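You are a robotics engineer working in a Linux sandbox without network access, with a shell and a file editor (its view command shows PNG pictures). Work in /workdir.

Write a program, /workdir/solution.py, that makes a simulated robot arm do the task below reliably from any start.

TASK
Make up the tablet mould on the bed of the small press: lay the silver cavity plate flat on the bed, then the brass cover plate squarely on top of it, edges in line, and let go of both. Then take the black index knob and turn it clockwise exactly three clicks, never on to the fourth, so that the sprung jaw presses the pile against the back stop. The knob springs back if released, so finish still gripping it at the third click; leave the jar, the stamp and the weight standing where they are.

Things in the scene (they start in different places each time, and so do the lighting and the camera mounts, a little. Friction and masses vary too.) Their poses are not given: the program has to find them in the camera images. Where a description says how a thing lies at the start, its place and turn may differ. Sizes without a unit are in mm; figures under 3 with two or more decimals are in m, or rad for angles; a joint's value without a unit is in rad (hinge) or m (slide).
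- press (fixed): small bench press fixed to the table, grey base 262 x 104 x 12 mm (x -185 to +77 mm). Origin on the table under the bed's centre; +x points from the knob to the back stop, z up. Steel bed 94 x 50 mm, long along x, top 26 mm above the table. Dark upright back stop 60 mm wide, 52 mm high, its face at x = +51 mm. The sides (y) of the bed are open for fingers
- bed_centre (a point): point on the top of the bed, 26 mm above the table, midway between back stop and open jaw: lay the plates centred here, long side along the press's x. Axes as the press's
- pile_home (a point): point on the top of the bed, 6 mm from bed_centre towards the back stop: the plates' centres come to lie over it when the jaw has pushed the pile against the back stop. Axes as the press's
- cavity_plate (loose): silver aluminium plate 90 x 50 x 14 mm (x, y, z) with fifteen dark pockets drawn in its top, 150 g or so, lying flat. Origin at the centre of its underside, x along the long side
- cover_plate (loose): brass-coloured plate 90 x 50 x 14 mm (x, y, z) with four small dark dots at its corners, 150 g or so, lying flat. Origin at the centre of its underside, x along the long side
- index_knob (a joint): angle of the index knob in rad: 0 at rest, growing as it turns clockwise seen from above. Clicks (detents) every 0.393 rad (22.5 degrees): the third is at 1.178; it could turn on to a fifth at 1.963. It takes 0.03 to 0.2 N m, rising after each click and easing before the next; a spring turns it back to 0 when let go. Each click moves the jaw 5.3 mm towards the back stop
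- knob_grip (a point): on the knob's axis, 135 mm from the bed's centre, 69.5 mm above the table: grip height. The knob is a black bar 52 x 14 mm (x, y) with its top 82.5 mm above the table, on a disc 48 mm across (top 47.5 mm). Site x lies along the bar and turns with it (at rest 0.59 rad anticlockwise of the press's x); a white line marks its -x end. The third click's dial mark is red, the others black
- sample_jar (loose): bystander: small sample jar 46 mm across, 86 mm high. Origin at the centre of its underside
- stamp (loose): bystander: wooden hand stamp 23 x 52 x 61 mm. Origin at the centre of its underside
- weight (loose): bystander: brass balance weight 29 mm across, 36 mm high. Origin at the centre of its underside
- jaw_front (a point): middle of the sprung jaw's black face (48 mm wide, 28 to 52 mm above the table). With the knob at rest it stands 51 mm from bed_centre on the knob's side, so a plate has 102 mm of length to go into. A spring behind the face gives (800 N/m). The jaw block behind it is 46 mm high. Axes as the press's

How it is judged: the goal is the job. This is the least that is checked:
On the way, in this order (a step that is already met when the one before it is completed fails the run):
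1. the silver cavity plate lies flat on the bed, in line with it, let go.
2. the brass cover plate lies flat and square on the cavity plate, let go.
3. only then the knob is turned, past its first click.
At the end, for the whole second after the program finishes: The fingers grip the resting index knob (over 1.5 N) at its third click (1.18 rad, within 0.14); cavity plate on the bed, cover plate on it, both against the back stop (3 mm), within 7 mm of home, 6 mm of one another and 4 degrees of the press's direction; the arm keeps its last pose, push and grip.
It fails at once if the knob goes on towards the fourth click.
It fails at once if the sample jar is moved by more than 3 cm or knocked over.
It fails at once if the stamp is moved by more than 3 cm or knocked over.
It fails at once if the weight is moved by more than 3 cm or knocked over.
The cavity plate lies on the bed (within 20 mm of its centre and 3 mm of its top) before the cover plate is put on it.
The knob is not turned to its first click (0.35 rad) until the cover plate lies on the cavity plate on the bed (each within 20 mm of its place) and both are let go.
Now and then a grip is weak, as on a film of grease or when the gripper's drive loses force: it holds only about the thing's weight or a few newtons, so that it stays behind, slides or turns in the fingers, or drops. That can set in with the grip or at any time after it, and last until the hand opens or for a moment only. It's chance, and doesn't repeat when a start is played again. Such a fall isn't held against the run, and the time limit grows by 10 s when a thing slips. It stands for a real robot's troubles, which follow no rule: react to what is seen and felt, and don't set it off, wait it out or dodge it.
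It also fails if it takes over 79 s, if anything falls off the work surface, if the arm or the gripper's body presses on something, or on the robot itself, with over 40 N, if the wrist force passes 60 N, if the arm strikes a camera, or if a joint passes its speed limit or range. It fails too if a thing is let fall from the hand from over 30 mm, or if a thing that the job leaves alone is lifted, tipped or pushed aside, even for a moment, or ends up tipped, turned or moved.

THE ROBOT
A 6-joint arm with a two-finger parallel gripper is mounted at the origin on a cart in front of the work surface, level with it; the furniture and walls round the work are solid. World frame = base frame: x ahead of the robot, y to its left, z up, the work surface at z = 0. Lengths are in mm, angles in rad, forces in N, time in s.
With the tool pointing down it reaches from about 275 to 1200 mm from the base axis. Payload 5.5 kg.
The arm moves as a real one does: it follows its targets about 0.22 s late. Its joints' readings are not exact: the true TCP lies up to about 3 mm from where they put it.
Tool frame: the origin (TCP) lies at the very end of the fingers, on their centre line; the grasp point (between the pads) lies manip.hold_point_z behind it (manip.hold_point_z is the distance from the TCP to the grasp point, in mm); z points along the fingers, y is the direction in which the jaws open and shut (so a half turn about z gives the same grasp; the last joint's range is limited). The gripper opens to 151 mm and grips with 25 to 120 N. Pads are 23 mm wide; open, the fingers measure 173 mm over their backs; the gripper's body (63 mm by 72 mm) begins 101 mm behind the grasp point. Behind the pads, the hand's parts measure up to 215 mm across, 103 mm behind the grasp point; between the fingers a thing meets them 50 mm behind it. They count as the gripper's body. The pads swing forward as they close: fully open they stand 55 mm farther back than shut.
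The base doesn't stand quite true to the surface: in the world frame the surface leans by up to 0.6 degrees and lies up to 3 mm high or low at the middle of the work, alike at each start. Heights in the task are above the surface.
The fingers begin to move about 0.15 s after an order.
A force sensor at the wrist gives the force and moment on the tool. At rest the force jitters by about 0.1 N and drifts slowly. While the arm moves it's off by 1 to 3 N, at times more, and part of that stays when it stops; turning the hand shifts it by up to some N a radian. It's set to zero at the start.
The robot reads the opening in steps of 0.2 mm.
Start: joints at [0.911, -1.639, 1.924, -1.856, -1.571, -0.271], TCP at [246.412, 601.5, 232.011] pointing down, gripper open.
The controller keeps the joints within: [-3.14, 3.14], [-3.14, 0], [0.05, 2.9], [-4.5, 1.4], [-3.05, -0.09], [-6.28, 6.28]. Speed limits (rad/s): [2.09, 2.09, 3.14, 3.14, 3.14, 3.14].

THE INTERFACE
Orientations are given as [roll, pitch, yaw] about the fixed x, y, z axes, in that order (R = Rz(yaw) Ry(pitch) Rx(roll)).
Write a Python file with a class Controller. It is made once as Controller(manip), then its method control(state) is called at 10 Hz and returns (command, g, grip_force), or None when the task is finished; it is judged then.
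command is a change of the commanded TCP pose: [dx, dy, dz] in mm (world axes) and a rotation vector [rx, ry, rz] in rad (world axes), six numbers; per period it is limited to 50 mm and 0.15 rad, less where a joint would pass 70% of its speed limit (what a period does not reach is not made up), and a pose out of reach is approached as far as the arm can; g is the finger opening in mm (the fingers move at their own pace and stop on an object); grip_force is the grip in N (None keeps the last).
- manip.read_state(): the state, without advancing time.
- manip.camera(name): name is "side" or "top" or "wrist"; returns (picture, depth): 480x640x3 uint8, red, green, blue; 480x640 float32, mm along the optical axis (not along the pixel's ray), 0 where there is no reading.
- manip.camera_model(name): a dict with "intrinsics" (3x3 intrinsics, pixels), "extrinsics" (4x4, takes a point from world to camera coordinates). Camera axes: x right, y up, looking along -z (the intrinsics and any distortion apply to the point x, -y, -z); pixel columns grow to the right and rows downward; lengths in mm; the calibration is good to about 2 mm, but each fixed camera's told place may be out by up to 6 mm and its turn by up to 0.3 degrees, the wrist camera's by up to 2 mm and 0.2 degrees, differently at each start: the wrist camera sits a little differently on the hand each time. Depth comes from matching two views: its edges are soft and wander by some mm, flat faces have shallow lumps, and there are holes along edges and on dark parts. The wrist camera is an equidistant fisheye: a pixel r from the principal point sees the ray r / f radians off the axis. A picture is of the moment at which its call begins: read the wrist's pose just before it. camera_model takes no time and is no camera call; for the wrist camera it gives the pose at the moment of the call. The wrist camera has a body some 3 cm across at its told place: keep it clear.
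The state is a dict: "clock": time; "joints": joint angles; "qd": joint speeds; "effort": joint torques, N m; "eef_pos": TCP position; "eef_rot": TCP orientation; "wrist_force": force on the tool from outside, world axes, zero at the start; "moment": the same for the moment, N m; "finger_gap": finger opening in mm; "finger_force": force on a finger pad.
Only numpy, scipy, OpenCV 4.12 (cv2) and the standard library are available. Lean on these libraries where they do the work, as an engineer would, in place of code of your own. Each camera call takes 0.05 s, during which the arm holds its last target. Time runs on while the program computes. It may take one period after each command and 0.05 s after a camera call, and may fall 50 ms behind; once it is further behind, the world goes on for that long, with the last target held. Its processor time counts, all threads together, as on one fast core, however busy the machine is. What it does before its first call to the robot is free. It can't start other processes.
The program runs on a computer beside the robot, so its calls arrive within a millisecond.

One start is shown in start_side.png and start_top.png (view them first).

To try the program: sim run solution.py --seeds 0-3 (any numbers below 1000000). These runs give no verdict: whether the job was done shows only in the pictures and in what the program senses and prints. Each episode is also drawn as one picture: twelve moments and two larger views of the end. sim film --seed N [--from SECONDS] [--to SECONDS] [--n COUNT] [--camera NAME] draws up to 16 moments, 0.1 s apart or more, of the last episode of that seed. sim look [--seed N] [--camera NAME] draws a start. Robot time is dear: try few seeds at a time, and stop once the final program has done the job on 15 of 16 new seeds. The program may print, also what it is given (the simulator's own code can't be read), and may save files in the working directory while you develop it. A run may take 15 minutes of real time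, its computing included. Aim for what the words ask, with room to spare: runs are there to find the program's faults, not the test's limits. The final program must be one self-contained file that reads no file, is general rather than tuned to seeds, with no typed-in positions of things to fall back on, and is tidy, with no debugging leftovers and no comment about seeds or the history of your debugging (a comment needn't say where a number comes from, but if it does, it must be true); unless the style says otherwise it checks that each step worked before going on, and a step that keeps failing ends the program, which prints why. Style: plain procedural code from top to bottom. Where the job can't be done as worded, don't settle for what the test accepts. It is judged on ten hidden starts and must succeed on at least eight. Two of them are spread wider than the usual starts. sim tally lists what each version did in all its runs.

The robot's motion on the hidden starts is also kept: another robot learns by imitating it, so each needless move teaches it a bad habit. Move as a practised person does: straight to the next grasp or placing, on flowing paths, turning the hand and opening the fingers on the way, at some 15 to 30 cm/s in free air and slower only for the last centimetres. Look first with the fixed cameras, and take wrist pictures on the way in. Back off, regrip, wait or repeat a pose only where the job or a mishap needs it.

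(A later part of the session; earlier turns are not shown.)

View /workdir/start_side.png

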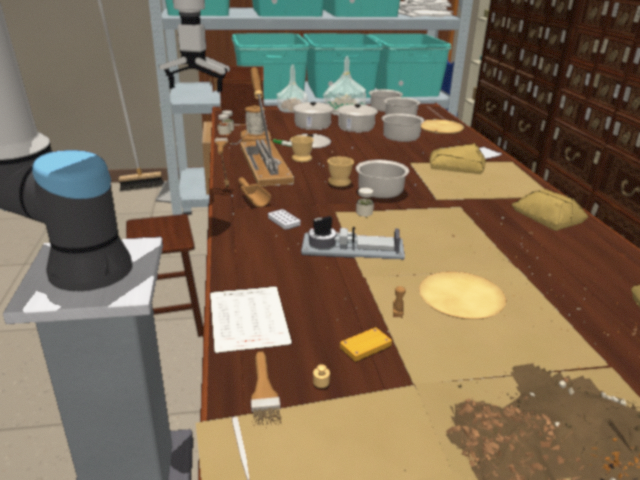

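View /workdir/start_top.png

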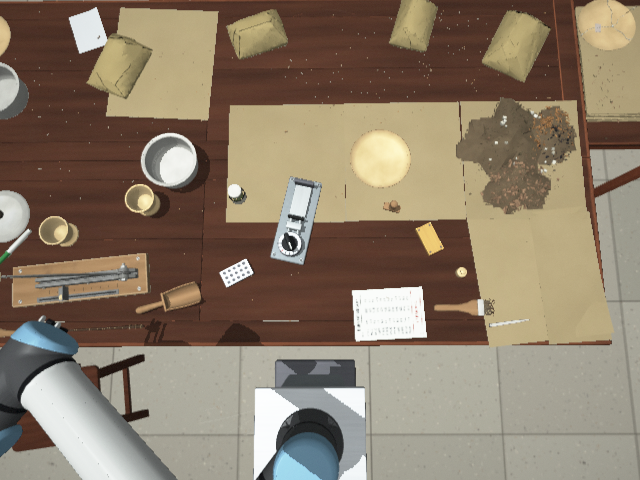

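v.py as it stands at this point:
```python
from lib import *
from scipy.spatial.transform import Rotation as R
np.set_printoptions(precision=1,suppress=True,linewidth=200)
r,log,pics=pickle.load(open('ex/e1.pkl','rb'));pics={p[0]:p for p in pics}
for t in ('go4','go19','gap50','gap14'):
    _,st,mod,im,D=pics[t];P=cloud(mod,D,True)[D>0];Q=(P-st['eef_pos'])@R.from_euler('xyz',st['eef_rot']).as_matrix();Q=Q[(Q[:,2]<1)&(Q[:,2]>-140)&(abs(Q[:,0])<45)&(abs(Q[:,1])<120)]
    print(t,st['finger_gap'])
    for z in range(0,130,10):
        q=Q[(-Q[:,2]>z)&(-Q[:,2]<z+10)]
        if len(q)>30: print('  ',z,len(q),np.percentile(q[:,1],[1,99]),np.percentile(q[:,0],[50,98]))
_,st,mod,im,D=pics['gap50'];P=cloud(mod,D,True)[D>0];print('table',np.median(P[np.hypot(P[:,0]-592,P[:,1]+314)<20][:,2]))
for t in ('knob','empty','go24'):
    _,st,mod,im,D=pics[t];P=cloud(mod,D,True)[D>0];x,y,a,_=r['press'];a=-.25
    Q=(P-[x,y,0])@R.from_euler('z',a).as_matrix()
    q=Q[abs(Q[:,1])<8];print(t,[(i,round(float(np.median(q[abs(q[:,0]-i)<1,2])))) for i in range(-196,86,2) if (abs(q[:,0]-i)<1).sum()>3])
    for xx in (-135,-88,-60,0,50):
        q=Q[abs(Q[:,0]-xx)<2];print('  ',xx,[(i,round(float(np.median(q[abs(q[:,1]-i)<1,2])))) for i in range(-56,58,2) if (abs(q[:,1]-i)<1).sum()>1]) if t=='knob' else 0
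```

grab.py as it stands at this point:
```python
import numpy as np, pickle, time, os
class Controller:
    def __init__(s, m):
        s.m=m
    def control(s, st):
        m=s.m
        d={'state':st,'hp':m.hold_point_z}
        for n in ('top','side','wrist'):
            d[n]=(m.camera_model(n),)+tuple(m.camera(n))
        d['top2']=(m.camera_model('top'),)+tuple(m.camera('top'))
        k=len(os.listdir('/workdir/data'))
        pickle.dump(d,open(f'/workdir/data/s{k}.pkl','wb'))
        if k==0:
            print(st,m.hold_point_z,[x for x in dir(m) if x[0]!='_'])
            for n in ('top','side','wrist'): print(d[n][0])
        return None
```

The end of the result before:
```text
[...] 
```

```bash
cd /workdir; cat > solution.py <<'E'
"""Stack the two mould plates on the press bed, then turn the index knob three clicks.

The top camera finds the press and the plates; wrist pictures taken on the way in refine them.
Poses are 4x4 matrices in the world frame, lengths in mm. Functions that move the arm are
generators which yield one command per control period; `job` at the bottom is the sequence.
"""
from types import SimpleNamespace

import cv2
import numpy as np
from scipy import ndimage
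from scipy.spatial.transform import Rotation

cv2.setNumThreads(1)

# The things
PLATE_LENGTH, PLATE_WIDTH, PLATE_HEIGHT = 90.0, 50.0, 14.0
BASE_HEIGHT, BED_HEIGHT, STOP_HEIGHT = 12.0, 26.0, 52.0
HOME_X = 6.0
KNOB_X, BAR_TOP, BAR_WIDTH = -135.0, 82.5, 14.0
KNOB_REST, THIRD_CLICK = 0.59, 1.178

# The hand
FINGER_LINK = 80.0      # radius on which the pads swing
TIP_CLEARANCE = 4.0     # finger tips above the underside of a gripped plate
KNOB_TIP_HEIGHT = 55.0  # finger tips above the table when gripping the knob
KNOB_OPENING = 38.0
GRIP_FORCE = 40.0

# Motion
PERIOD = 0.1
CRUISE_SPEED, APPROACH_SPEED, TOUCH_SPEED = 280.0, 130.0, 6.0
ACCELERATION = 600.0
TURN_RADIUS = 220.0     # mm of travel that count as one radian of turning
KNOB_RATE = 0.7         # rad/s
HEADROOM = 14.0         # kept above whatever the hand passes over
ATTEMPTS = 5

# Height map of the table within the arm's reach
MAP_CORNER, MAP_SHAPE, MAP_CELL = np.array([200.0, -750.0]), (180, 300), 5.0


class Failure(Exception):
    """A step of the job that could not be done."""


# ---------------------------------------------------------------- geometry

def make_pose(x=0.0, y=0.0, z=0.0, turn=(0.0, 0.0, 0.0)):
    pose = np.eye(4)
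    pose[:3, :3] = Rotation.from_rotvec(turn).as_matrix()
    pose[:3, 3] = x, y, z
    return pose


def yawed(angle):
    return make_pose(turn=(0, 0, angle))


POINT_DOWN = make_pose(turn=(np.pi, 0, 0))
HALF_TURN = yawed(np.pi)


def to_world(pose, points):
    return points @ pose[:3, :3].T + pose[:3, 3]


def to_local(pose, points):
    return (points - pose[:3, 3]) @ pose[:3, :3]


def turn_between(start, end):
    return Rotation.from_matrix(end[:3, :3] @ start[:3, :3].T).as_rotvec()


def facing_out(pose):
    """The pose or its half turn, whichever has its x pointing away from the robot."""
    return pose if pose[:2, 0] @ pose[:2, 3] > 0 else pose @ HALF_TURN


def misfit(pose, target):
    """Offset along the target's axes, skew and tilt of a plate from where it should lie."""
    relative = np.linalg.inv(target) @ pose
    skew = np.arcsin(min(1.0, abs(relative[1, 0])))
    return relative[:3, 3], skew, np.arccos(min(1.0, relative[2, 2]))


def robust_solve(matrix, values, scales):
    """Linear least squares, reweighted against outliers on ever finer scales."""
    weights = 1 / (1 + ((values - np.median(values)) / (2 * scales[0])) ** 2)
    for scale in scales:
        solution = np.linalg.lstsq(matrix * weights[:, None], values * weights, rcond=None)[0]
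        residuals = values - matrix @ solution
        weights = 1 / (1 + (residuals / scale) ** 2)
    return solution, residuals


# ---------------------------------------------------------------- shapes

def face_points(x0, x1, y0, y1, z):
    x, y = np.meshgrid(np.arange(x0, x1 + 1, 4.0), np.arange(y0, y1 + 1, 4.0))
    return np.c_[x.ravel(), y.ravel(), np.full(x.size, z)]


def slab_shape(x0, x1, half_width, height, faces):
    """A slab as the fit sees it: points on its level faces, and its rim with outward normals."""
    along, across = np.arange(x0 + 5, x1 - 4, 2.5), np.arange(5 - half_width, half_width - 4, 2.0)
    rim = [(x, side * half_width, height, 0, side, 0) for x in along for side in (-1, 1)]
    rim += [(x, y, height, side, 0, 0) for y in across for x, side in ((x0, -1), (x1, 1))]
    rim = np.array(rim)
    return SimpleNamespace(faces=np.vstack(faces), rim=rim[:, :3], normals=rim[:, 3:], height=height)


PLATE_SHAPE = slab_shape(-45, 45, 25, PLATE_HEIGHT, [face_points(-36, 36, -16, 16, PLATE_HEIGHT)])
PRESS_SHAPE = slab_shape(-185, 77, 52, BASE_HEIGHT, [face_points(-165, 60, -46, -38, BASE_HEIGHT),
                                                     face_points(-165, 60, 38, 46, BASE_HEIGHT)])


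def press_relief(x, y):
    """Height of the press at (x, y) of its own frame, and where that is worth comparing."""
    height = np.zeros_like(x)
    for x0, x1, half_width, top in ((-185, 77, 52, BASE_HEIGHT), (-47, 47, 25, BED_HEIGHT),
                                    (51, 62, 30, STOP_HEIGHT), (-57, -51, 24, STOP_HEIGHT),
                                    (-91, -70, 23, 46)):
        height[(x > x0) & (x < x1) & (abs(y) < half_width)] = top
    height[np.hypot(x - KNOB_X, y) < 35] = 44
    bar = ((x - KNOB_X) + 1j * y) * np.exp(-1j * KNOB_REST)
    height[(abs(bar.real) < 26) & (abs(bar.imag) < BAR_WIDTH / 2)] = BAR_TOP
    return height, (x > -200) & (x < 92) & (abs(y) < 67)


def plate_relief(x, y):
    inside = (abs(x) < PLATE_LENGTH / 2) & (abs(y) < PLATE_WIDTH / 2)
    return PLATE_HEIGHT * inside, (abs(x) < 57) & (abs(y) < 37)


def turned_templates(relief, radius, angles):
    steps = np.arange(-radius, radius + 1, MAP_CELL)
    x, y = np.meshgrid(steps, steps, indexing="ij")
    templates = []
    for angle in angles:
        turned = (x + 1j * y) * np.exp(-1j * angle)
        height, mask = relief(turned.real, turned.imag)
        templates.append((angle, height.astype(np.float32), mask.astype(np.float32)))
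    return templates


PRESS_TEMPLATES = turned_templates(press_relief, 210, np.radians(np.arange(-180, 180, 6)))
PLATE_TEMPLATES = turned_templates(plate_relief, 70, np.radians(np.arange(-90, 90, 10)))


# ---------------------------------------------------------------- seeing

def pixel_rays(intrinsics, fisheye):
    """For each pixel, the point in camera coordinates at unit depth."""
    row, column = np.mgrid[:480, :640]
    x = (column - intrinsics[0, 2]) / intrinsics[0, 0]
    y = (row - intrinsics[1, 2]) / intrinsics[1, 1]
    if fisheye:
        angle = np.hypot(x, y) + 1e-9
        x, y = x * np.tan(angle) / angle, y * np.tan(angle) / angle
    return np.dstack([x, -y, -np.ones_like(x)]).astype(np.float32)


def hand_pose(state):
    return make_pose(*state["eef_pos"], Rotation.from_euler("xyz", state["eef_rot"]).as_rotvec())


def take_view(arm, name):
    """A picture with a world point for each pixel (NaN where depth is missing)."""
    state, model = arm.manip.read_state(), arm.manip.camera_model(name)
    picture, depth = arm.manip.camera(name)
    depth = cv2.medianBlur(depth, 3)
    depth[depth == 0] = np.nan
    camera = np.linalg.inv(model["extrinsics"])
    points = cv2.transform(arm.rays[name] * depth[..., None], camera[:3])
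    return SimpleNamespace(picture=picture, depth=depth, points=points, camera=camera,
                           intrinsics=model["intrinsics"], fisheye=name == "wrist",
                           hand=hand_pose(state), gap=state["finger_gap"])


def sample(view, image, points):
    """What `image` holds at the pixels on which the given rows of world points fall."""
    seen = to_local(view.camera, points)
    ray = np.stack([seen[..., 0], -seen[..., 1]], axis=-1) / -seen[..., 2:]
    if view.fisheye:
        length = np.linalg.norm(ray, axis=-1, keepdims=True) + 1e-9
        ray *= np.arctan(length) / length
    pixels = ray * np.diag(view.intrinsics)[:2] + view.intrinsics[:2, 2]
    return cv2.remap(image, pixels.astype(np.float32), None, cv2.INTER_LINEAR,
                     borderValue=(np.nan,) * 4)


def seen_at(view, pose, points):
    """The surface points seen in the direction of `points`, both in the frame of `pose`."""
    return to_local(pose, sample(view, view.points, to_world(pose, points)))


def fit_level(view, shape, pose):
    """Correct height and tilt so that the shape's level faces lie on the depth picture."""
    seen = seen_at(view, pose, shape.faces[None])[0]
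    rise = seen[:, 2] - shape.faces[:, 2]
    near = abs(rise) < 25
    if near.sum() < 40:
        return None
    (z, slope_x, slope_y), _ = robust_solve(np.c_[np.ones(near.sum()), seen[near, :2]], rise[near],
                                            (4, 2, 1, 1))
    return pose @ make_pose(z=z, turn=(np.arctan(slope_y), -np.arctan(slope_x), 0))


def fit_rim(view, shape, pose, reach):
    """Correct place and heading from where the height drops, within `reach` of the shape's rim."""
    rim, normals = shape.rim.copy(), shape.normals
    # Where the slab's wall is in sight, the drop is half done half way down that wall.
    wall_seen = np.sum((to_local(pose, view.camera[:3, 3]) - rim) * normals, axis=1) > 0
    rim[wall_seen, 2] -= shape.height / 2
    offsets, spacing = np.linspace(-reach, reach, 33, retstep=True)
    profile = seen_at(view, pose, rim[:, None] + offsets[:, None] * normals[:, None])[..., 2]
    level = profile / shape.height
    clean = (abs(level[:, 0] - 1) < 0.25) & (level[:, -1] < 0.4) & ~(level > 1.4).any(axis=1)
    clean &= np.isnan(level).sum(axis=1) * spacing < 4
    if clean.sum() < 20:
        return None
    on_top = np.clip(2 * np.nan_to_num(level[clean], nan=0.5) - 0.5, 0, 1)
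    drop_at = (on_top.sum(axis=1) - 0.5) * spacing - reach
    rim, normals = rim[clean], normals[clean]
    matrix = np.c_[normals[:, :2], np.cross(rim, normals)[:, 2]]
    (x, y, turn), residuals = robust_solve(matrix, drop_at, (4, 2, 1.5, 1.5))
    ends, sides = abs(normals[abs(residuals) < 2.5, :2]).sum(axis=0)
    if ends < 10 or sides < 16:
        return None
    return pose @ make_pose(x, y, turn=(0, 0, turn))


def fit_shape(view, shape, pose):
    """Refine a pose that is right to within about 15 mm; None if the shape is not seen there."""
    for reach in (20, 11, 8):
        pose = fit_level(view, shape, pose)
        if pose is not None:
            pose = fit_rim(view, shape, pose, reach)
        if pose is None:
            return None
    return pose


def plate_kind(view, pose):
    """Which plate the colour at this pose belongs to, if any."""
    colours = sample(view, view.picture, to_world(pose, PLATE_SHAPE.faces[None]))[0]
    red, green, blue = np.median(colours, axis=0) + 1.0
    if blue < 0.72 * green and green > 0.75 * red:
        return "cover"
    return "cavity" if blue > 0.85 * red else None


def fit_plate(view, name, guess):
    pose = fit_shape(view, PLATE_SHAPE, guess)
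    return pose if pose is not None and plate_kind(view, pose) == name else None


def search_plate(view, name, press):
    """Find a plate anywhere in a wrist view, level or not, among the view's flat facets."""
    depth = view.depth[::2, ::2]
    fine = cv2.blur(depth, (3, 3))
    labels, _ = ndimage.label(abs(fine - cv2.blur(fine, (3, 3))) < 0.25)
    sizes = np.bincount(labels.ravel())
    for label in np.flatnonzero((sizes > 250) & (sizes < 6000)):
        facet = view.points[::2, ::2][labels == label].astype(float)
        centre = facet.mean(axis=0)
        spread, axes = np.linalg.eigh(np.cov(facet.T))
        if not (15 ** 2 < spread[2] < 30 ** 2 and 6 ** 2 < spread[1] < 17 ** 2):
            continue
        up = axes[:, 0] * np.sign(axes[2, 0])
        guess = make_pose(*(centre - PLATE_HEIGHT * up))
        guess[:3, :3] = np.c_[axes[:, 2], np.cross(up, axes[:, 2]), up]
        pose = fit_plate(view, name, guess)
        if pose is None:
            continue
        x, y, z = to_local(press, pose[:3, 3])
        is_the_bed = np.hypot(x, y) < 15 and z < BED_HEIGHT - PLATE_HEIGHT / 2
        if not is_the_bed:
            return pose
    return None


def map_cells(points):
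    cells = np.rint((points[:, :2] - MAP_CORNER) / MAP_CELL).astype(int)
    return tuple(np.clip(cells, 0, np.array(MAP_SHAPE) - 1).T)


def best_matches(heights, templates, count):
    """The poses at which the templates fit the height map best, well apart from one another."""
    costs = np.array([(cv2.filter2D(heights ** 2, -1, mask) - 2 * cv2.filter2D(heights, -1, relief)
                       + np.sum(relief ** 2)) / mask.sum() for _, relief, mask in templates])
    lowest, poses = costs.min(axis=0), []
    for _ in range(count):
        i, j = np.unravel_index(lowest.argmin(), MAP_SHAPE)
        angle = templates[costs[:, i, j].argmin()][0]
        poses.append(make_pose(*(MAP_CORNER + MAP_CELL * np.array([i, j]))) @ yawed(angle))
        lowest[max(i - 10, 0):i + 11, max(j - 10, 0):j + 11] = np.inf
    return poses


def level_to_table(view):
    """Move a fixed camera's view so that the table it sees lies in z = 0."""
    points = view.points[::6, ::6].reshape(-1, 3)
    points = points[abs(points[:, 2]) < 25]
    (z, slope_x, slope_y), _ = robust_solve(np.c_[np.ones(len(points)), points[:, :2]],
                                            points[:, 2], (6, 3, 2, 2))
    correction = np.linalg.inv(make_pose(z=z, turn=(slope_y, -slope_x, 0)))
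    view.points = cv2.transform(view.points, correction[:3])
    view.camera = correction @ view.camera


def survey(arm):
    """Find the press, the plates and everything standing in the way with the top camera."""
    view = take_view(arm, "top")
    level_to_table(view)
    points = view.points.reshape(-1, 3)
    far_corner = MAP_CORNER + MAP_CELL * np.array(MAP_SHAPE)
    points = points[(points[:, :2] > MAP_CORNER).all(axis=1) & (points[:, :2] < far_corner).all(axis=1)
                    & (abs(points[:, 2] - 80) < 100)]
    cells = np.ravel_multi_index(map_cells(points), MAP_SHAPE)
    total, count = (np.bincount(cells, weights, np.prod(MAP_SHAPE)).reshape(MAP_SHAPE)
                    for weights in (points[:, 2], None))
    heights = (total / np.maximum(count, 1)).astype(np.float32)

    press = fit_shape(view, PRESS_SHAPE, best_matches(heights, PRESS_TEMPLATES, 1)[0])
    if press is None:
        raise Failure("the top camera does not show the press")
    plates = {}
    for guess in best_matches(heights, PLATE_TEMPLATES, 5):
        plates.setdefault(plate_kind(view, guess), guess)
    for name in ("cavity", "cover"):
        if name not in plates:
            raise Failure(f"the top camera does not show the {name} plate")
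        refined = fit_plate(view, name, plates[name])
        if refined is not None:
            plates[name] = make_pose(*refined[:2, 3]) @ yawed(np.arctan2(refined[1, 0], refined[0, 0]))
    plates.pop(None, None)

    hand_outline = cv2.getStructuringElement(cv2.MORPH_ELLIPSE, (31, 31))
    return SimpleNamespace(press=make_pose(*press[:2, 3]) @ yawed(np.arctan2(press[1, 0], press[0, 0])),
                           plates=plates, origins=dict(plates), obstacles=points[points[:, 2] > 6],
                           floor=cv2.dilate(heights, hand_outline) + HEADROOM, aligned=False)


def align_survey(scene, name, pose):
    """Shift all that the top camera found by its error at the first plate seen from the wrist."""
    shift = pose[:3, 3] - scene.plates[name][:3, 3]
    scene.press = make_pose(*shift) @ scene.press
    scene.plates = {key: make_pose(*shift) @ plate for key, plate in scene.plates.items()}
    scene.origins = dict(scene.plates)
    scene.obstacles = scene.obstacles + shift
    scene.floor += shift[2]
    scene.aligned = True


def update_press(scene, view):
    press = fit_shape(view, PRESS_SHAPE, scene.press)
    if press is not None:
        scene.press = press
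    return press is not None


def points_besides_hand(view):
    points = view.points[::3, ::3].reshape(-1, 3)
    x, y, z = to_local(view.hand, points).T
    hand = (abs(x) < 40) & (abs(y) < view.gap / 2 + 45) & (z < 5)
    return points[np.isfinite(z) & ~hand]


def knob_angle(view, press):
    """How far the knob is turned, from the direction of its bar's top; None if that is hidden."""
    points = to_local(press, view.points[::2, ::2].reshape(-1, 3)) - (KNOB_X, 0, BAR_TOP)
    top = points[(np.hypot(points[:, 0], points[:, 1]) < 28) & (abs(points[:, 2]) < 2), :2]
    if len(top) < 60:
        return None
    x, y = np.linalg.eigh(np.cov(top.T))[1][:, 1]
    return (KNOB_REST - np.arctan2(y, x) + 0.6) % np.pi - 0.6


# ---------------------------------------------------------------- moving

def send(arm, move):
    """Shift and turn the commanded pose by `move` in one period."""
    turned = make_pose(turn=move[3:])[:3, :3] @ arm.pose[:3, :3]
    arm.pose = make_pose(*(arm.pose[:3, 3] + move[:3]))
    arm.pose[:3, :3] = turned
    yield move, arm.opening, GRIP_FORCE


def pause(arm):
    arm.velocity = np.zeros(6)
    yield from send(arm, np.zeros(6))


def braking_velocity(error, top_speed):
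    """The velocity along `error` from which the arm can just stop at its end."""
    distance = np.linalg.norm(error) + 1e-9
    half_step = ACCELERATION * PERIOD / 2
    speed = np.sqrt(half_step ** 2 + 1.8 * ACCELERATION * distance) - half_step
    return error / distance * min(speed, top_speed, distance / PERIOD)


def split_error(pose, goal, axis):
    """The way to the goal as two 6-vectors: along `axis`, and all the rest with the turn."""
    error = np.r_[goal[:3, 3] - pose[:3, 3], TURN_RADIUS * turn_between(pose, goal)]
    along = np.r_[axis * (axis @ error[:3]), 0, 0, 0]
    return along, error - along


def steer(arm, goal, axis, axial_speed, cross_speed=CRUISE_SPEED):
    """One period towards the goal; motion along `axis` and across it are paced separately."""
    along, across = split_error(arm.pose, goal, axis)
    change = braking_velocity(along, axial_speed) + braking_velocity(across, cross_speed) - arm.velocity
    change *= min(1.0, 1.5 * ACCELERATION * PERIOD / (np.linalg.norm(change) + 1e-9))
    arm.velocity = arm.velocity + change
    yield from send(arm, PERIOD * np.r_[arm.velocity[:3], arm.velocity[3:] / TURN_RADIUS])


def distance_across(pose, goal):
    """How far a pose is from the line along the goal's fingers, turning included."""
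    return np.linalg.norm(split_error(pose, goal, goal[:3, 2])[1])


def distance_above(pose, goal):
    return (goal[:3, 3] - pose[:3, 3]) @ goal[:3, 2]


def backed_off(goal, distance):
    return goal @ make_pose(z=-distance)


def distance_left(arm, goal):
    return np.linalg.norm(split_error(arm.pose, goal, np.array([0, 0, 1.0]))[1])


def travel_step(arm, scene, goal):
    """One period along the straight way to the goal, arching over whatever stands on it."""
    share = np.linspace(0, 1, 60)
    way = goal[:3, 3] - arm.pose[:3, 3]
    floor = scene.floor[map_cells(arm.pose[:3, 3] + share[:, None] * way)]
    height = arm.pose[2, 3]
    blocked = floor > height + 0.15 * max(arm.velocity[2], 0)
    free = share[max(blocked.argmax() - 1, 0)] if blocked.any() else 1.0
    waypoint = make_pose(turn=free * turn_between(arm.pose, goal)) @ arm.pose
    waypoint[:2, 3] = arm.pose[:2, 3] + free * way[:2]
    glide = min(height, goal[2, 3] + 0.35 * np.linalg.norm(way[:2]))
    waypoint[2, 3] = max(floor.max() + 6, glide, goal[2, 3])
    yield from steer(arm, waypoint, np.array([0, 0, 1.0]), 200.0)


def approach_step(arm, goal, safe_distance, speed=APPROACH_SPEED):
    """One period in along the fingers, keeping `safe_distance` until the hand is lined up."""
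    stand_off = min(safe_distance, 12 * max(distance_across(arm.pose, goal) - 1, 0))
    yield from steer(arm, backed_off(goal, stand_off), goal[:3, 2], speed)


def approach_and_look(arm, scene, goal, safe_distance, measure):
    """Go over to the goal and start down; return what `measure` makes of a wrist view on the way."""
    hover = backed_off(goal, safe_distance + 35)
    while distance_left(arm, hover) > 20:
        yield from travel_step(arm, scene, hover)
    for _ in range(20):
        yield from steer(arm, backed_off(goal, safe_distance), goal[:3, 2], APPROACH_SPEED)
        if distance_across(hand_pose(arm.state), goal) < 30:
            result = measure(take_view(arm, "wrist"))
            if result is not None:
                return result
    return None


def move_in(arm, goal, safe_distance):
    """Bring the open fingers to the goal; False if they meet something on the way."""
    free_force = arm.state["wrist_force"]
    for _ in range(40):
        yield from approach_step(arm, goal, safe_distance)
        hand = hand_pose(arm.state)
        if np.linalg.norm(arm.state["wrist_force"] - free_force) > 10:
            arm.velocity = np.zeros(6)
            yield from send(arm, np.r_[backed_off(hand, 5)[:3, 3] - arm.pose[:3, 3], 0, 0, 0])
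            return False
        if distance_above(hand, goal) < 6 and distance_across(hand, goal) < 2:
            return True
    return False


def close_on(arm, goal, width):
    """Shut the fingers at the goal; True if they stop on something of this width."""
    arm.opening = width - 10
    for _ in range(12):
        yield from approach_step(arm, goal, 0)
        if arm.state["finger_force"] > GRIP_FORCE / 2 and arm.state["finger_gap"] < width + 1:
            break
    return holds(arm, width)


def holds(arm, width):
    return abs(arm.state["finger_gap"] - (width - 1)) < 4


def let_go(arm, width):
    arm.opening = width + 18
    for _ in range(10):
        yield from pause(arm)
        if arm.state["finger_gap"] > width + 2:
            break


# ---------------------------------------------------------------- the plates

def pad_setback(gap):
    """How far behind the TCP the finger tips stand at this opening."""
    return FINGER_LINK - np.sqrt(FINGER_LINK ** 2 - (gap / 2) ** 2)


def choose_grasp(plate, obstacles):
    """The most central grip with room for the fingers: across the plate, or else end to end."""
    points = to_local(plate, obstacles)
    points = points[(np.hypot(points[:, 0], points[:, 1]) < 120) & (points[:, 2] > 7)]
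    points = points[(abs(points[:, 0]) > 50) | (abs(points[:, 1]) > 30) | (points[:, 2] > 22)]
    options = []
    for width, turn, shifts, dislike in ((PLATE_WIDTH, 0.0, (0, 10, -10, 20, -20, 28, -28), 0),
                                         (PLATE_LENGTH, np.pi / 2, (0, 10, -10), 25)):
        for shift in shifts:
            frame = yawed(turn) @ make_pose(shift, 0, TIP_CLEARANCE - pad_setback(width))
            x, y, z = to_local(frame, points).T
            for play in (22, 11):
                reach = (width + play) / 2 + np.interp(z, (16, 24, 40, 50), (13, 27, 27, 39))
                hits = np.sum((abs(x) < np.interp(z, (45, 55), (16, 26))) & (abs(y) < reach))
                cost = max(hits - 2, 0) + dislike + abs(shift) / 5 + (22 - play) / 8
                options.append((cost, SimpleNamespace(hand=frame @ POINT_DOWN, width=width,
                                                      opening=width + play)))
    return min(options, key=lambda option: option[0])[1]


def pick_up(arm, scene, name):
    """Grip the plate; return the grasp with the plate's pose in the hand, or None."""
    grasp = choose_grasp(scene.plates[name], scene.obstacles)
    over_bed = facing_out(scene.press) @ POINT_DOWN

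    def turning(hand):
        goal = scene.plates[name] @ hand
        return np.linalg.norm(turn_between(arm.pose, goal)) + np.linalg.norm(turn_between(goal, over_bed))

    grasp.hand = min(grasp.hand, grasp.hand @ HALF_TURN, key=turning)
    arm.opening = grasp.opening
    plate = yield from approach_and_look(arm, scene, scene.plates[name] @ grasp.hand, 26,
                                         lambda view: fit_plate(view, name, scene.plates[name]))
    if plate is None:
        return None
    if not scene.aligned:
        align_survey(scene, name, plate)
    scene.plates[name] = plate
    goal = plate @ grasp.hand
    if not (yield from move_in(arm, goal, 22)) or not (yield from close_on(arm, goal, grasp.width)):
        return None
    grasp.held = np.linalg.inv(grasp.hand)
    return grasp


def update_held(arm, scene, name, grasp, view):
    """Measure how the plate sits in the fingers now; False if it is not seen there."""
    plate = fit_plate(view, name, view.hand @ grasp.held)
    if plate is None:
        plate = search_plate(view, name, scene.press)
    if plate is None or np.linalg.norm(plate[:3, 3] - view.hand[:3, 3]) > 50:
        return False
    grasp.held = np.linalg.inv(view.hand) @ plate
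    if grasp.width == PLATE_WIDTH:
        # The pads centre the plate, so any offset seen across them is the camera's own.
        arm.camera_error = grasp.held[1, 3]
    return True


def seat_of(scene, name):
    """Where the plate belongs: on the bed's centre, or squarely on the cavity plate."""
    bed = scene.press @ make_pose(z=BED_HEIGHT)
    if name == "cavity":
        return bed
    cavity = np.linalg.inv(bed) @ scene.plates["cavity"]
    return bed @ make_pose(*cavity[:2, 3], PLATE_HEIGHT) @ yawed(np.arctan(cavity[1, 0] / cavity[0, 0]))


def is_seated(scene, name):
    (x, y, z), skew, tilt = misfit(scene.plates[name], seat_of(scene, name))
    return abs(x) < 5 and abs(y) < 2.5 and abs(z) < 2.5 and skew < 0.04 and tilt < 0.035


def put_down(arm, scene, name, grasp, place):
    """Carry the gripped plate to `place()` and lay it there; False if it is lost on the way."""
    def goal():
        hand = place() @ np.linalg.inv(grasp.held)
        other = place() @ HALF_TURN @ np.linalg.inv(grasp.held)
        return max(hand, other, key=lambda pose: pose[:2, 0] @ pose[:2, 3])

    def still_held():
        if holds(arm, grasp.width):
            scene.plates[name] = hand_pose(arm.state) @ grasp.held
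        return holds(arm, grasp.width)

    def look():
        view = take_view(arm, "wrist")
        update_press(scene, view)
        return update_held(arm, scene, name, grasp, view)

    looked = False
    while distance_left(arm, goal()) > 12:
        yield from travel_step(arm, scene, backed_off(goal(), 30))
        if not still_held():
            return False
        if not looked and distance_left(arm, goal()) < 70:
            look()
            looked = True

    # Down between jaw and back stop, checking the plate in the fingers once more on the way.
    free_force, looked = arm.state["wrist_force"][2], False
    for _ in range(60):
        height = distance_above(arm.pose, goal())
        if looked and height < 3.2 and distance_across(arm.pose, goal()) < 1:
            yield from steer(arm, backed_off(goal(), -4), goal()[:3, 2], TOUCH_SPEED)
        else:
            yield from approach_step(arm, backed_off(goal(), 3 if looked else 14), 30, 90.0)
        if not still_held():
            return False
        hand = hand_pose(arm.state)
        if not looked and distance_above(hand, goal()) < 36:
            looked = look()
        touching = arm.state["wrist_force"][2] - free_force > 3.5
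        if touching or distance_above(hand, goal()) < -2:
            break
    arm.opening, arm.velocity = grasp.width + 18, np.zeros(6)
    yield from send(arm, np.r_[hand[:3, 3] - arm.pose[:3, 3], 0, 0, 0])
    yield from let_go(arm, grasp.width)
    return True


def check_laid(arm, scene, name):
    """Start lifting the open hand and measure where the plate came to lie."""
    above = backed_off(arm.pose, 45)
    for _ in range(2):
        yield from steer(arm, above, above[:3, 2], APPROACH_SPEED)
    view = take_view(arm, "wrist")
    update_press(scene, view)
    plate = fit_plate(view, name, scene.plates[name])
    if plate is not None:
        scene.plates[name] = plate
    return plate is not None


def find_again(arm, scene, name):
    """After a mishap, look for the plate round the place where it was last known to be."""
    arm.opening = PLATE_WIDTH + 30
    heading = yawed(np.arctan2(arm.pose[1, 0], arm.pose[0, 0]))
    last_seen = make_pose(*scene.plates[name][:2, 3]) @ heading
    for back, side, height in ((25, 0, 95), (110, 0, 130), (60, 100, 150), (60, -100, 150)):
        lookout = last_seen @ make_pose(-back, side, height) @ POINT_DOWN
        for _ in range(30):
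            yield from travel_step(arm, scene, lookout)
            if distance_left(arm, lookout) < 1 and arm.state["eef_pos"][2] > height - 20:
                break
        view = take_view(arm, "wrist")
        update_press(scene, view)
        plate = search_plate(view, name, scene.press)
        if plate is not None:
            scene.plates[name], scene.obstacles = plate, points_besides_hand(view)
            if name == "cover":
                cavity = fit_plate(view, "cavity", scene.plates["cavity"])
                scene.plates["cavity"] = scene.plates["cavity"] if cavity is None else cavity
            return
    raise Failure(f"the {name} plate is lost: no wrist view shows it lying within reach")


def move_plate(arm, scene, name, to_press):
    """One try at laying a plate on the press, or back where it came from."""
    grasp = yield from pick_up(arm, scene, name)
    if grasp is not None:
        # Gripped by its ends it does not fit into the press, so it goes by way of the table.
        to_press = to_press and grasp.width == PLATE_WIDTH
        laid = yield from put_down(arm, scene, name, grasp,
                                   lambda: seat_of(scene, name) if to_press else scene.origins[name])
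        if laid and (yield from check_laid(arm, scene, name)):
            return
    print(f"the {name} plate was missed or slipped; looking for it")
    yield from find_again(arm, scene, name)


def make_pile(arm, scene):
    for _ in range(2 * ATTEMPTS):
        cover_on_press = np.linalg.norm(scene.plates["cover"][:2, 3] - scene.press[:2, 3]) < 100
        if not is_seated(scene, "cavity"):
            if cover_on_press:
                yield from move_plate(arm, scene, "cover", to_press=False)
            else:
                yield from move_plate(arm, scene, "cavity", to_press=True)
        else:
            yield from move_plate(arm, scene, "cover", to_press=True)
        if is_seated(scene, "cavity") and is_seated(scene, "cover"):
            return
    raise Failure("the plates would not lie square on the bed")


# ---------------------------------------------------------------- the knob

def knob_grasp(arm, scene):
    bar = scene.press @ make_pose(KNOB_X, 0, KNOB_TIP_HEIGHT) @ yawed(KNOB_REST)
    if facing_out(scene.press) is not scene.press:
        bar = bar @ HALF_TURN
    return bar @ POINT_DOWN @ make_pose(y=-arm.camera_error)


def twist(arm, scene, start, angle, free_force, firm_gap=None):
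    """Turn the hand clockwise to `angle` from `start`, giving way to side loads on the knob.

    With `firm_gap`, stops and returns False when the bar prises the fingers apart.
    """
    goal = start @ yawed(angle)
    for _ in range(60):
        load = arm.state["wrist_force"] - free_force
        give = np.clip(0.025 * (load - np.clip(load, -3, 3)), -0.6, 0.6)
        goal[:3, 3] = arm.pose[:3, 3] + give
        yield from steer(arm, goal, goal[:3, 2], APPROACH_SPEED, KNOB_RATE * TURN_RADIUS)
        if firm_gap is not None and arm.state["finger_gap"] > firm_gap + 1.5:
            return False
        if np.linalg.norm(turn_between(hand_pose(arm.state), goal)) < 0.004:
            return True
    return False


def grip_knob(arm, scene):
    """Bring the fingers down either side of the bar and shut them; return the free wrist force."""
    arm.opening = KNOB_OPENING
    for _ in range(ATTEMPTS):
        seen = yield from approach_and_look(arm, scene, knob_grasp(arm, scene), 34,
                                            lambda view: update_press(scene, view) or None)
        if seen and (yield from move_in(arm, knob_grasp(arm, scene), 32)):
            return
    raise Failure("the fingers could not be brought round the knob")


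def turn_knob(arm, scene):
    yield from grip_knob(arm, scene)
    start, free_force = knob_grasp(arm, scene), arm.state["wrist_force"]
    for _ in range(ATTEMPTS):
        if (yield from close_on(arm, start, BAR_WIDTH)):
            if (yield from twist(arm, scene, start, THIRD_CLICK, free_force, arm.state["finger_gap"])):
                view = take_view(arm, "wrist")
                angle = knob_angle(view, scene.press)
                if angle is None or abs(angle - THIRD_CLICK) < 0.1:
                    return view
        print("the knob slipped in the fingers; easing it back to grip it afresh")
        yield from twist(arm, scene, start, 0.0, free_force)
        yield from let_go(arm, BAR_WIDTH + 6)
    raise Failure("the knob keeps slipping in the fingers")


def check_pressed(scene, view):
    home = scene.press @ make_pose(HOME_X, 0, BED_HEIGHT + PLATE_HEIGHT)
    cover = fit_plate(view, "cover", home)
    if cover is None:
        print("knob held at the third click; the pile could not be measured from here")
        return
    (x, y, _), skew, _ = misfit(cover, home)
    if abs(x) > 3 or abs(y) > 6 or skew > np.radians(4):
        raise Failure(f"the knob is at the third click, but the pile is off home by {x:.1f}, {y:.1f} mm")
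    print(f"done: knob held at the third click, pile off home by {x:.1f}, {y:.1f} mm")


# ---------------------------------------------------------------- the job

def job(arm):
    try:
        scene = survey(arm)
        yield from make_pile(arm, scene)
        view = yield from turn_knob(arm, scene)
        check_pressed(scene, view)
    except Failure as failure:
        print(f"stopped: {failure}")


class Controller:
    def __init__(self, manip):
        state = manip.read_state()
        rays = {name: pixel_rays(manip.camera_model(name)["intrinsics"], name == "wrist")
                for name in ("top", "wrist")}
        self.arm = SimpleNamespace(manip=manip, state=state, rays=rays, pose=hand_pose(state),
                                   velocity=np.zeros(6), opening=state["finger_gap"], camera_error=0.0)
        self.commands = job(self.arm)

    def control(self, state):
        self.arm.state = state
        return next(self.commands, None)
E
cat > off.py <<'E'
import pickle,time,numpy as np,solution as S
from types import SimpleNamespace as N
np.set_printoptions(precision=1,suppress=True,linewidth=200)
def show(p):
    if p is None: return None
    e=S.Rotation.from_matrix(p[:3,:3]).as_euler('xyz',degrees=True);return np.r_[p[:3,3],e]
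def arm_for(st,cams):
    m=N(read_state=lambda:st,camera_model=lambda n:cams[n][0],camera=lambda n:cams[n][1:])
    return N(manip=m,rays={n:S.pixel_rays(c[0]['intrinsics'],n=='wrist') for n,c in cams.items() if n in('top','wrist')})
if __name__=='__main__':
  for k in range(11,-1,-1):
    d=pickle.load(open(f'data/s{k}.pkl','rb'));a=arm_for(d['state'],{'top':d['top']});t=time.time();sc=S.survey(a)
    print(k,round(time.time()-t,2),show(sc.press),[(n,show(p)[[0,1,5]],(g:=S.choose_grasp(p,sc.obstacles)).opening,g.hand[:2,3]) for n,p in sc.plates.items()])
  r,log,pics=pickle.load(open('ex/e1.pkl','rb'))
  for tag,st,*c in pics:
    a=arm_for(st,{'wrist':c});t=time.time();v=S.take_view(a,'wrist');t1=time.time();pr=S.fit_shape(v,S.PRESS_SHAPE,sc.press);t2=time.time()
    pl=S.fit_plate(v,'cavity',sc.plates['cavity']);t3=time.time();se=S.search_plate(v,'cavity',sc.press);t4=time.time()
    print(tag,np.diff([t,t1,t2,t3,t4])*1000,show(pr),show(pl),show(se),None if se is None else show(np.linalg.inv(v.hand)@se)[:3],S.knob_angle(v,pr) if pr is not None else '', show(S.search_plate(v,'cover',sc.press)))
E
python3 off.py
```

```text
Traceback (most recent call last):
  File "/workdir/off.py", line 12, in <module>
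    d=pickle.load(open(f'data/s{k}.pkl','rb'));a=arm_for(d['state'],{'top':d['top']});t=time.time();sc=S.survey(a)
                                                                                                       ~~~~~~~~^^^
  File "/workdir/solution.py", line 329, in survey
    raise Failure("the top camera does not show the press")
solution.Failure: the top camera does not show the press
```

```bash
cd /workdir; cat > v.py <<'E'
from off import *
import cv2
of=S.fit_rim;ol=S.fit_level
def fr(v,s,p,r):
    o=of(v,s,p,r);print('rim',show(p),show(o));return o
def fl(v,s,p):
    o=ol(v,s,p);print('lev',show(p),show(o));return o
S.fit_rim=fr;S.fit_level=fl
d=pickle.load(open(f'data/s11.pkl','rb'));a=arm_for(d['state'],{'top':d['top']});sc=S.survey(a)
E
python3 v.py 2>&1 | head
```

```text
lev [640.  15.   0.   0.   0. -12.] [640.   15.   -1.8   0.2  -0.1 -12. ]
rim [640.   15.   -1.8   0.2  -0.1 -12. ] [641.2  16.5  -1.8   0.2  -0.1  -9.7]
lev [641.2  16.5  -1.8   0.2  -0.1  -9.7] [641.2  16.5  -2.1   0.3   0.2  -9.7]
rim [641.2  16.5  -2.1   0.3   0.2  -9.7] None
Traceback (most recent call last):
  File "/workdir/v.py", line 9, in <module>
    d=pickle.load(open(f'data/s11.pkl','rb'));a=arm_for(d['state'],{'top':d['top']});sc=S.survey(a)
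                                                                                        ~~~~~~~~^^^
  File "/workdir/solution.py", line 329, in survey
    raise Failure("the top camera does not show the press")
```

```bash
cd /workdir; sed -i 's/    for reach in (20, 11, 8):/    for reach in (20, 11, 8) if view.fisheye else (20, 17):/' solution.py; python3 off.py
```

```text
Traceback (most recent call last):
  File "/workdir/off.py", line 12, in <module>
    d=pickle.load(open(f'data/s{k}.pkl','rb'));a=arm_for(d['state'],{'top':d['top']});t=time.time();sc=S.survey(a)
                                                                                                       ~~~~~~~~^^^
  File "/workdir/solution.py", line 329, in survey
    raise Failure("the top camera does not show the press")
solution.Failure: the top camera does not show the press
```

```bash
cd /workdir; python3 v.py 2>&1 | head -6; cat > v2.py <<'E'
from off import *
d=pickle.load(open(f'data/s11.pkl','rb'));a=arm_for(d['state'],{'top':d['top']});v=S.take_view(a,'top');S.level_to_table(v)
pose=S.make_pose(641.2,16.5,-2)@S.yawed(np.radians(-9.7));sh=S.PRESS_SHAPE
o=np.linspace(-20,20,21);p=S.seen_at(v,pose,sh.rim[:,None]+o[:,None]*sh.normals[:,None])[...,2]
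np.set_printoptions(precision=0)
for i in list(range(0,202,21))+list(range(202,len(p),7)): print(sh.rim[i,:2],p[i])
E
python3 v2.py
```

```text
lev [640.  15.   0.   0.   0. -12.] [640.   15.   -1.8   0.2  -0.1 -12. ]
rim [640.   15.   -1.8   0.2  -0.1 -12. ] [641.2  16.5  -1.8   0.2  -0.1  -9.7]
lev [641.2  16.5  -1.8   0.2  -0.1  -9.7] [641.2  16.5  -2.1   0.3   0.2  -9.7]
rim [641.2  16.5  -2.1   0.3   0.2  -9.7] None
Traceback (most recent call last):
  File "/workdir/v.py", line 9, in <module>
[-180.  -52.] [14. 15. 16. 16. 16. 16. 16. 16. 15. 14. 12.  8.  5.  4.  4.  3.  2.  2.  1. -0. -1.]
[-155.   52.] [27. 22. 19. 16. 15. 14. 13. 12. 11.  8.  5.  4.  2.  2.  3.  4.  3.  3.  3.  3.  3.]
[-128.  -52.] [35. 27. 20. 14. 11. 10. 10.  9.  8.  8.  5.  2.  1.  1.  1.  1.  1.  1.  0. -1. -2.]
[-102.   52.] [15. 12. 11. 10. 10. 12. 12. 11. 11.  9.  7.  5.  4.  3.  2.  2.  2.  1.  1.  1.  1.]
[-75. -52.] [12. 10. 10. 10. 11. 10.  9.  8.  7.  7.  6.  4.  1.  0. -1. -2. -2. -3. -2. -2. -2.]
[-50.  52.] [14. 13. 13. 13. 12. 11. 10. 10. 10.  7.  5.  2.  1.  0.  0.  2.  3.  3.  3.  2.  2.]
[-22. -52.] [13. 11. 11. 10. 10. 10. 11. 10.  9.  8.  6.  4.  2.  1. -1. -1. -0. -0. -0. -0.  0.]
[ 2. 52.] [15. 16. 15. 15. 15. 15. 14. 14. 13. 12. 12. 11.  9.  8.  6.  4.  4.  4.  3.  2.  3.]
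[ 30. -52.] [14. 14. 13. 13. 13. 13. 13. 13. 12. 10.  8.  6.  4.  3.  3.  2.  2.  2.  2.  2.  3.]
[55. 52.] [19. 17. 16. 15. 15. 14. 13. 11.  9.  8.  6.  4.  3.  3.  1.  1.  2.  1.  1.  1.  2.]
[ 72. -52.] [17. 15. 15. 14. 14. 15. 15. 15. 14. 12.  9.  7.  4.  2.  1. -0. -1. -1.  0.  1.  1.]
[ 77. -43.] [16. 16. 16. 16. 16. 16. 16. 16. 14. 12.  9.  6.  3.  2.  2.  2.  2.  3.  3.  3.  3.]
[-185.  -35.] [18. 17. 17. 17. 17. 16. 16. 16. 15. 13. 12. 10.  9.  7.  5.  4.  3.  3.  3.  3.  4.]
[ 77. -29.] [25. 27. 31. 36. 36. 35. 32. 27. 21. 17. 12.  6.  4.  2.  2.  2.  1.  1.  1.  1.  3.]
[-185.  -21.] [26. 23. 19. 17. 16. 16. 16. 14. 12. 10.  9.  8.  6.  5.  3.  3.  2.  2.  3.  3.  2.]
[ 77. -15.] [38. 43. 49. 51. 51. 50. 46. 40. 28. 18. 11.  8.  6.  4.  3.  3.  2.  2.  1.  1.  0.]
[-185.   -7.] [44. 41. 35. 29. 24. 21. 20. 17. 14. 13. 11.  8.  5.  4.  4.  4.  3.  3.  3.  3.  3.]
[77. -1.] [41. 47. 51. 54. 54. 53. 50. 38. 27. 18. 12.  7.  5.  4.  4.  4.  4.  3.  3.  3.  3.]
[-185.    7.] [43. 38. 32. 27. 23. 22. 19. 15. 14. 13. 10.  7.  5.  2.  2.  2.  2.  1.  1.  1.  0.]
[77. 13.] [43. 48. 51. 53. 53. 53. 51. 45. 37. 26. 17. 12.  8.  5.  4.  4.  5.  5.  4.  5.  5.]
[-185.   21.] [24. 21. 19. 18. 17. 17. 17. 16. 14. 12. 10.  8.  6.  4.  2.  1.  1.  2.  3.  3.  3.]
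[77. 27.] [35. 40. 47. 48. 49. 46. 42. 36. 31. 23. 12.  7.  6.  5.  5.  4.  3.  1.  1.  2.  3.]
[-185.   35.] [15. 15. 15. 16. 16. 16. 16. 15. 14. 12.  8.  6.  3.  2.  1.  1.  1.  1.  1.  1.  1.]
[77. 41.] [15. 16. 16. 16. 17. 17. 16. 14. 12.  9.  8.  7.  5.  3.  2.  1.  0.  0.  1.  1.  0.]
```

```bash
cd /workdir; python3 - <<'E'
s=open('solution.py').read()
s=s.replace("(20, 11, 8) if view.fisheye else (20, 17)","(18, 10, 7)")
a=s.index("def best_matches");b=s.index("def level_to_table")
s=s[:a]+'''def best_matches(heights, templates, count):
    """The best fits of the templates to the height map, well apart: (pose, rms height error)."""
    costs = np.array([(cv2.filter2D(heights ** 2, -1, mask) - 2 * cv2.filter2D(heights, -1, relief)
                       + np.sum(relief ** 2)) / mask.sum() for _, relief, mask in templates])
    lowest, matches = costs.min(axis=0), []
    for _ in range(count):
        i, j = np.unravel_index(lowest.argmin(), MAP_SHAPE)
        k = costs[:, i, j].argmin()
        angle = templates[k][0] + (templates[1][0] - templates[0][0]) * dip_offset(costs[:, i, j], k)
        cell = np.array([i + dip_offset(costs[k, :, j], i), j + dip_offset(costs[k, i], j)])
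        matches.append((make_pose(*(MAP_CORNER + MAP_CELL * cell)) @ yawed(angle), np.sqrt(lowest[i, j])))
        lowest[max(i - 10, 0):i + 11, max(j - 10, 0):j + 11] = np.inf
    return matches


'''+s[b:]
s=s.replace('''def best_matches(''','''def dip_offset(costs, index):
    """Where the parabola through a minimum and its two neighbours is lowest, in steps from it."""
    before, lowest, after = costs.take([index - 1, index, index + 1], mode="wrap")
    return np.clip((before - after) / (2 * (before + after - 2 * lowest) + 1e-9), -0.5, 0.5)


def best_matches(''')
a=s.index("    press = fit_shape(view, PRESS_SHAPE, best");b=s.index("def align_survey")
s=s[:a]+'''    press, error = best_matches(heights, PRESS_TEMPLATES, 1)[0]
    if error > 11:
        raise Failure("the top camera does not show the press")
    candidates = best_matches(heights, PLATE_TEMPLATES, 5)
    plates = {}
    for name in ("cavity", "cover"):
        found = [pose for pose, error in candidates if error < 7 and plate_kind(view, pose) == name]
        if not found:
            raise Failure(f"the top camera does not show the {name} plate")
        plates[name] = found[0]

    hand_outline = cv2.getStructuringElement(cv2.MORPH_ELLIPSE, (31, 31))
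    return SimpleNamespace(press=press, plates=plates, origins=dict(plates),
                           obstacles=points[points[:, 2] > 6],
                           floor=cv2.dilate(heights, hand_outline) + HEADROOM, aligned=False)


'''+s[b:]
open('solution.py','w').write(s)
E
sed -i 's/^if __name__/bm=S.best_matches\ndef b2(*a):\n    r=bm(*a);print(np.array([e for _,e in r]),end=" ");return r\nS.best_matches=b2\nif __name__/' off.py; python3 off.py
```

```text
[7.6] [3.6 3.8 5.3 6.8 7. ] 11 0.44 [639.6  14.2   0.    0.    0.  -11.1] [('cavity', array([ 441.1, -283.7,  -64.6]), 72.0, array([0., 0.])), ('cover', array([530. , 243.9,  -7.1]), 72.0, array([0., 0.]))]
[7.8] [3.8 4.1 5.2 7.2 7.2] 10 0.43 [677.9 -16.7   0.    0.    0.  -11.6] [('cavity', array([476.8, 293.8, -13.1]), 72.0, array([0., 0.])), ('cover', array([ 550.4, -317.5,   23.1]), 72.0, array([0., 0.]))]
[7.6] [3.4 4.  5.2 6.8 7. ] 9 0.4 [561.9 -89.2   0.    0.    0.    6.1] [('cavity', array([545.1, 365.6, -77.9]), 72.0, array([0., 0.])), ('cover', array([ 375.5, -361.9,  -54.7]), 72.0, array([0., 0.]))]
[7.9] [3.3 3.3 5.6 6.9 6.9] 8 0.41 [692.1 -65.4   0.    0.    0.    6.8] [('cavity', array([468.3, 221. ,  26.1]), 72.0, array([0., 0.])), ('cover', array([ 446.3, -284.2,   61.5]), 72.0, array([0., 0.]))]
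[7.1] [3.3 4.  5.8 6.7 7.1] 7 0.39 [609.6 134.2   0.    0.    0.   -6.2] [('cavity', array([ 661.9, -253.3,  -36.4]), 72.0, array([0., 0.])), ('cover', array([619.9, 298.4,  -9.1]), 72.0, array([0., 0.]))]
[7.5] [3.2 3.7 5.3 6.8 6.8] 6 0.4 [610.2 -13.    0.    0.    0.   -6.1] [('cavity', array([526.9, 257.2, -52.8]), 72.0, array([0., 0.])), ('cover', array([ 485.1, -200.4,  -21.4]), 72.0, array([0., 0.]))]
[7.8] [3.3 3.6 5.8 6.9 7.2] 5 0.4 [712.6 -12.7   0.    0.    0.   -6.4] [('cavity', array([526.7, 145.7, -40.1]), 72.0, array([0., 0.])), ('cover', array([ 455.9, -314.1,  -85.8]), 72.0, array([0., 0.]))]
[7.1] [3.4 3.7 5.7 6.7 7.3] 4 0.4 [690.   66.5   0.    0.    0.  -12.8] [('cavity', array([ 585.6, -162.8,   21.6]), 72.0, array([0., 0.])), ('cover', array([569.4, 257.2,  72.7]), 72.0, array([0., 0.]))]
[7.2] [3.4 3.6 5.7 6.7 7.5] 3 0.4 [679.8  77.8   0.    0.    0.   12.9] [('cavity', array([ 526.2, -383. ,   31.5]), 72.0, array([0., 0.])), ('cover', array([520.4, 215.3, -61. ]), 72.0, array([0., 0.]))]
[7.] [3.7 3.9 5.4 7.  7.1] 2 0.42 [593.3 -21.2   0.    0.    0.  -11.6] [('cavity', array([ 615.6, -236.1,   75.8]), 72.0, array([0., 0.])), ('cover', array([512.2, 210.8,  35.8]), 72.0, array([0., 0.]))]
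[7.8] [3.3 3.6 6.  7.1 7.2] 1 0.42 [551.7 -72.7   0.    0.    0.    0. ] [('cavity', array([ 540.5, -290.1,   78.4]), 72.0, array([0., 0.])), ('cover', array([456.7, 147.5,   0. ]), 72.0, array([0., 0.]))]
[7.4] [3.3 3.5 5.3 6.3 7.2] 0 0.41 [636.2 -65.4   0.    0.    0.  -12.6] [('cavity', array([ 500.3, -332.8,   81.3]), 72.0, array([0., 0.])), ('cover', array([576.5, 250.9,   0.9]), 72.0, array([0., 0.]))]
go4 [2.  4.  0.1 2.8] None None None None  None
go9 [2.4 5.3 0.1 3.5] [624.2 -71.9  -4.6  -0.    0.4 -14.3] None None None None None
go14 [3.7 5.2 0.1 7.9] [625.6 -71.6  -3.7  -0.3   0.4 -14.2] None None None None [ 565.6  250.    -1.7   -0.4   -0.7 -178.7]
go19 [1.8 5.1 1.8 6.1] [627.  -70.7  -2.6   0.2   0.3 -14.3] None None None 0.0009374008469081874 [ 568.7  251.1    0.1   -0.6   -0.4 -179.2]
go24 [3.5 5.2 0.1 3. ] [630.9 -70.5  -1.3   0.5   0.3 -14.5] None None None 0.008549152796313852 None
go29 [1.6 5.3 2.8 7.1] [632.9 -71.   -0.3   0.6   0.3 -14.4] [ 497.5 -333.5   -2.1   -0.1   -0.4   83.7] [ 497.5 -333.5   -2.1    0.1    0.4  -96.3] [-115.7   47.   111.3] None None
go34 [4.  0.3 3.5 4.6] None [ 498.5 -332.7   -1.8    0.4   -0.3   83.8] [ 498.5 -332.7   -1.8   -0.3    0.3  -96.2] [-19.8   4.9  95.2]  None
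above [1.8 0.2 3.3 4.6] None [ 498.9 -332.9   -1.7    0.3   -0.3   83.1] [ 498.9 -332.9   -1.7   -0.3    0.3  -96.9] [ 0.5 -3.2 91.7]  None
gap75 [3.6 0.2 3.4 2. ] None [ 498.7 -332.3   -1.7    0.4   -0.3   83.3] None None  None
gap50 [2.  0.3 4.3 6.1] None [ 498.4 -332.2   -1.8    0.5   -0.4   83.8] None None  None
gap30 [4.4 0.3 4.  5.5] None [ 498.7 -332.3   -1.8    0.4   -0.3   83.7] [ 498.7 -332.2   -1.8   -0.4    0.3  -96.3] [-30.3 -90.2  61.8]  None
gap14 [2.3 0.2 3.8 4.6] None [ 498.6 -332.2   -1.8    0.4   -0.6   83.5] [ 498.6 -332.2   -1.8   -0.4    0.6  -96.5] [-30.2 -90.2  61.8]  None
gap0 [3.9 0.3 3.5 4.5] None [ 498.5 -332.1   -1.8    0.3   -0.4   83.7] [ 498.5 -332.1   -1.8   -0.3    0.4  -96.3] [-30.1 -90.4  61.8]  None
above45 [2.1 0.3 3.4 4. ] None [ 499.  -332.8   -1.7   -0.1   -0.4   83.8] [ 499.  -332.8   -1.7    0.1    0.4  -96.2] [ 0.8 -3.3 46.7]  None
at [4.1 0.3 3.7 4.1] None [ 498.9 -332.8   -1.8    0.3   -0.6   83.7] [ 498.9 -332.8   -1.8   -0.3    0.6  -96.3] [ 0.8 -3.2  5. ]  None
closed [2.5 0.3 3.8 4.1] None [ 502.1 -333.8   -1.9    0.3   -0.6   83. ] [ 502.1 -333.8   -1.9   -0.3    0.6  -97. ] [ 0.6 -0.4  5.4]  None
lift5 [3.5 0.3 4.  4.5] None [ 501.7 -333.1   12.4    0.2   -0.6   82.7] [ 501.6 -333.1   12.4   -0.2    0.6  -97.3] [ 0.8 -0.3  5.4]  None
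lift11 [1.9 0.2 0.1 2. ] None None None None  None
carry4 [3.2 0.2 0.1 1.5] None None None None  None
carry9 [2.  0.2 0.1 3.7] None None None None  None
carry14 [3.1 4.9 0.6 4.6] [632.4 -69.5   0.1   0.7   0.3 -14.4] None None None -0.004857229924073336 None
carry19 [1.7 5.4 0.7 4.2] [630.6 -68.   -0.3   0.6   0.2 -14.2] None None None 0.004710805717629829 None
carry24 [3.  5.6 0.7 5.7] [630.3 -66.7  -0.7   0.8   0.2 -14.6] None [628.7 -81.7  75.4   0.    0.5 169.5] [ 0.6 -0.2  5.4] None [ 571.1  255.     3.3   -0.6   -0.2 -179.7]
overbed [2.9 5.7 0.7 5.1] [630.5 -66.2  -0.8   0.7   0.2 -14.4] None [634.6 -70.4  74.4  -0.2   0.5 165.7] [0.9 0.1 5.4] None [ 571.1  255.3    3.1   -0.6   -0.  -179.1]
ret [3.4 0.2 3.3 4.4] None [ 501.5 -333.3    4.6    0.4   -0.5   82.8] [ 501.5 -333.2    4.6   -0.4    0.5  -97.2] [ 0.6 -0.5  5.4]  None
empty [1.7 5.2 2.7 5.6] [630.5 -66.3  -0.9   0.7   0.2 -14.1] [ 498.4 -328.8   -4.     0.    -0.9   82.4] [ 498.4 -328.8   -4.    -0.     0.9  -97.6] [-64.7 284.5 124. ] -0.0001716624549582546 [ 571.1  255.5    3.1    0.1   -0.3 -179.7]
kn4 [3.1 5.1 2.6 5.5] [630.4 -66.3  -0.8   0.7   0.2 -14.2] [ 498.2 -329.2   -4.     0.1   -0.9   81.9] [ 498.2 -329.2   -4.    -0.1    0.9  -98.1] [-66.  283.5 123.5] 0.0476978219088956 [ 571.   255.5    3.1   -0.3    0.  -179.9]
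kn9 [1.8 2.2 2.9 7.2] None [ 498.3 -330.2   -4.     0.7   -0.9   82.3] None None  [ 570.7  254.6    3.2   -0.4    0.  -177.7]
kn14 [3.4 4.1 2.8 7.7] None [ 498.1 -331.4   -3.9    0.1   -0.9   82.5] [ 498.1 -331.4   -3.9   -0.1    0.9  -97.5] [-94.9 277.2 115.3]  None
knob [1.7 5.2 2.8 5.9] [631.2 -68.1  -1.1   0.6   0.3 -14.2] [ 498.  -331.3   -3.8    0.    -0.8   82.1] None None 0.012239816704336381 None
```

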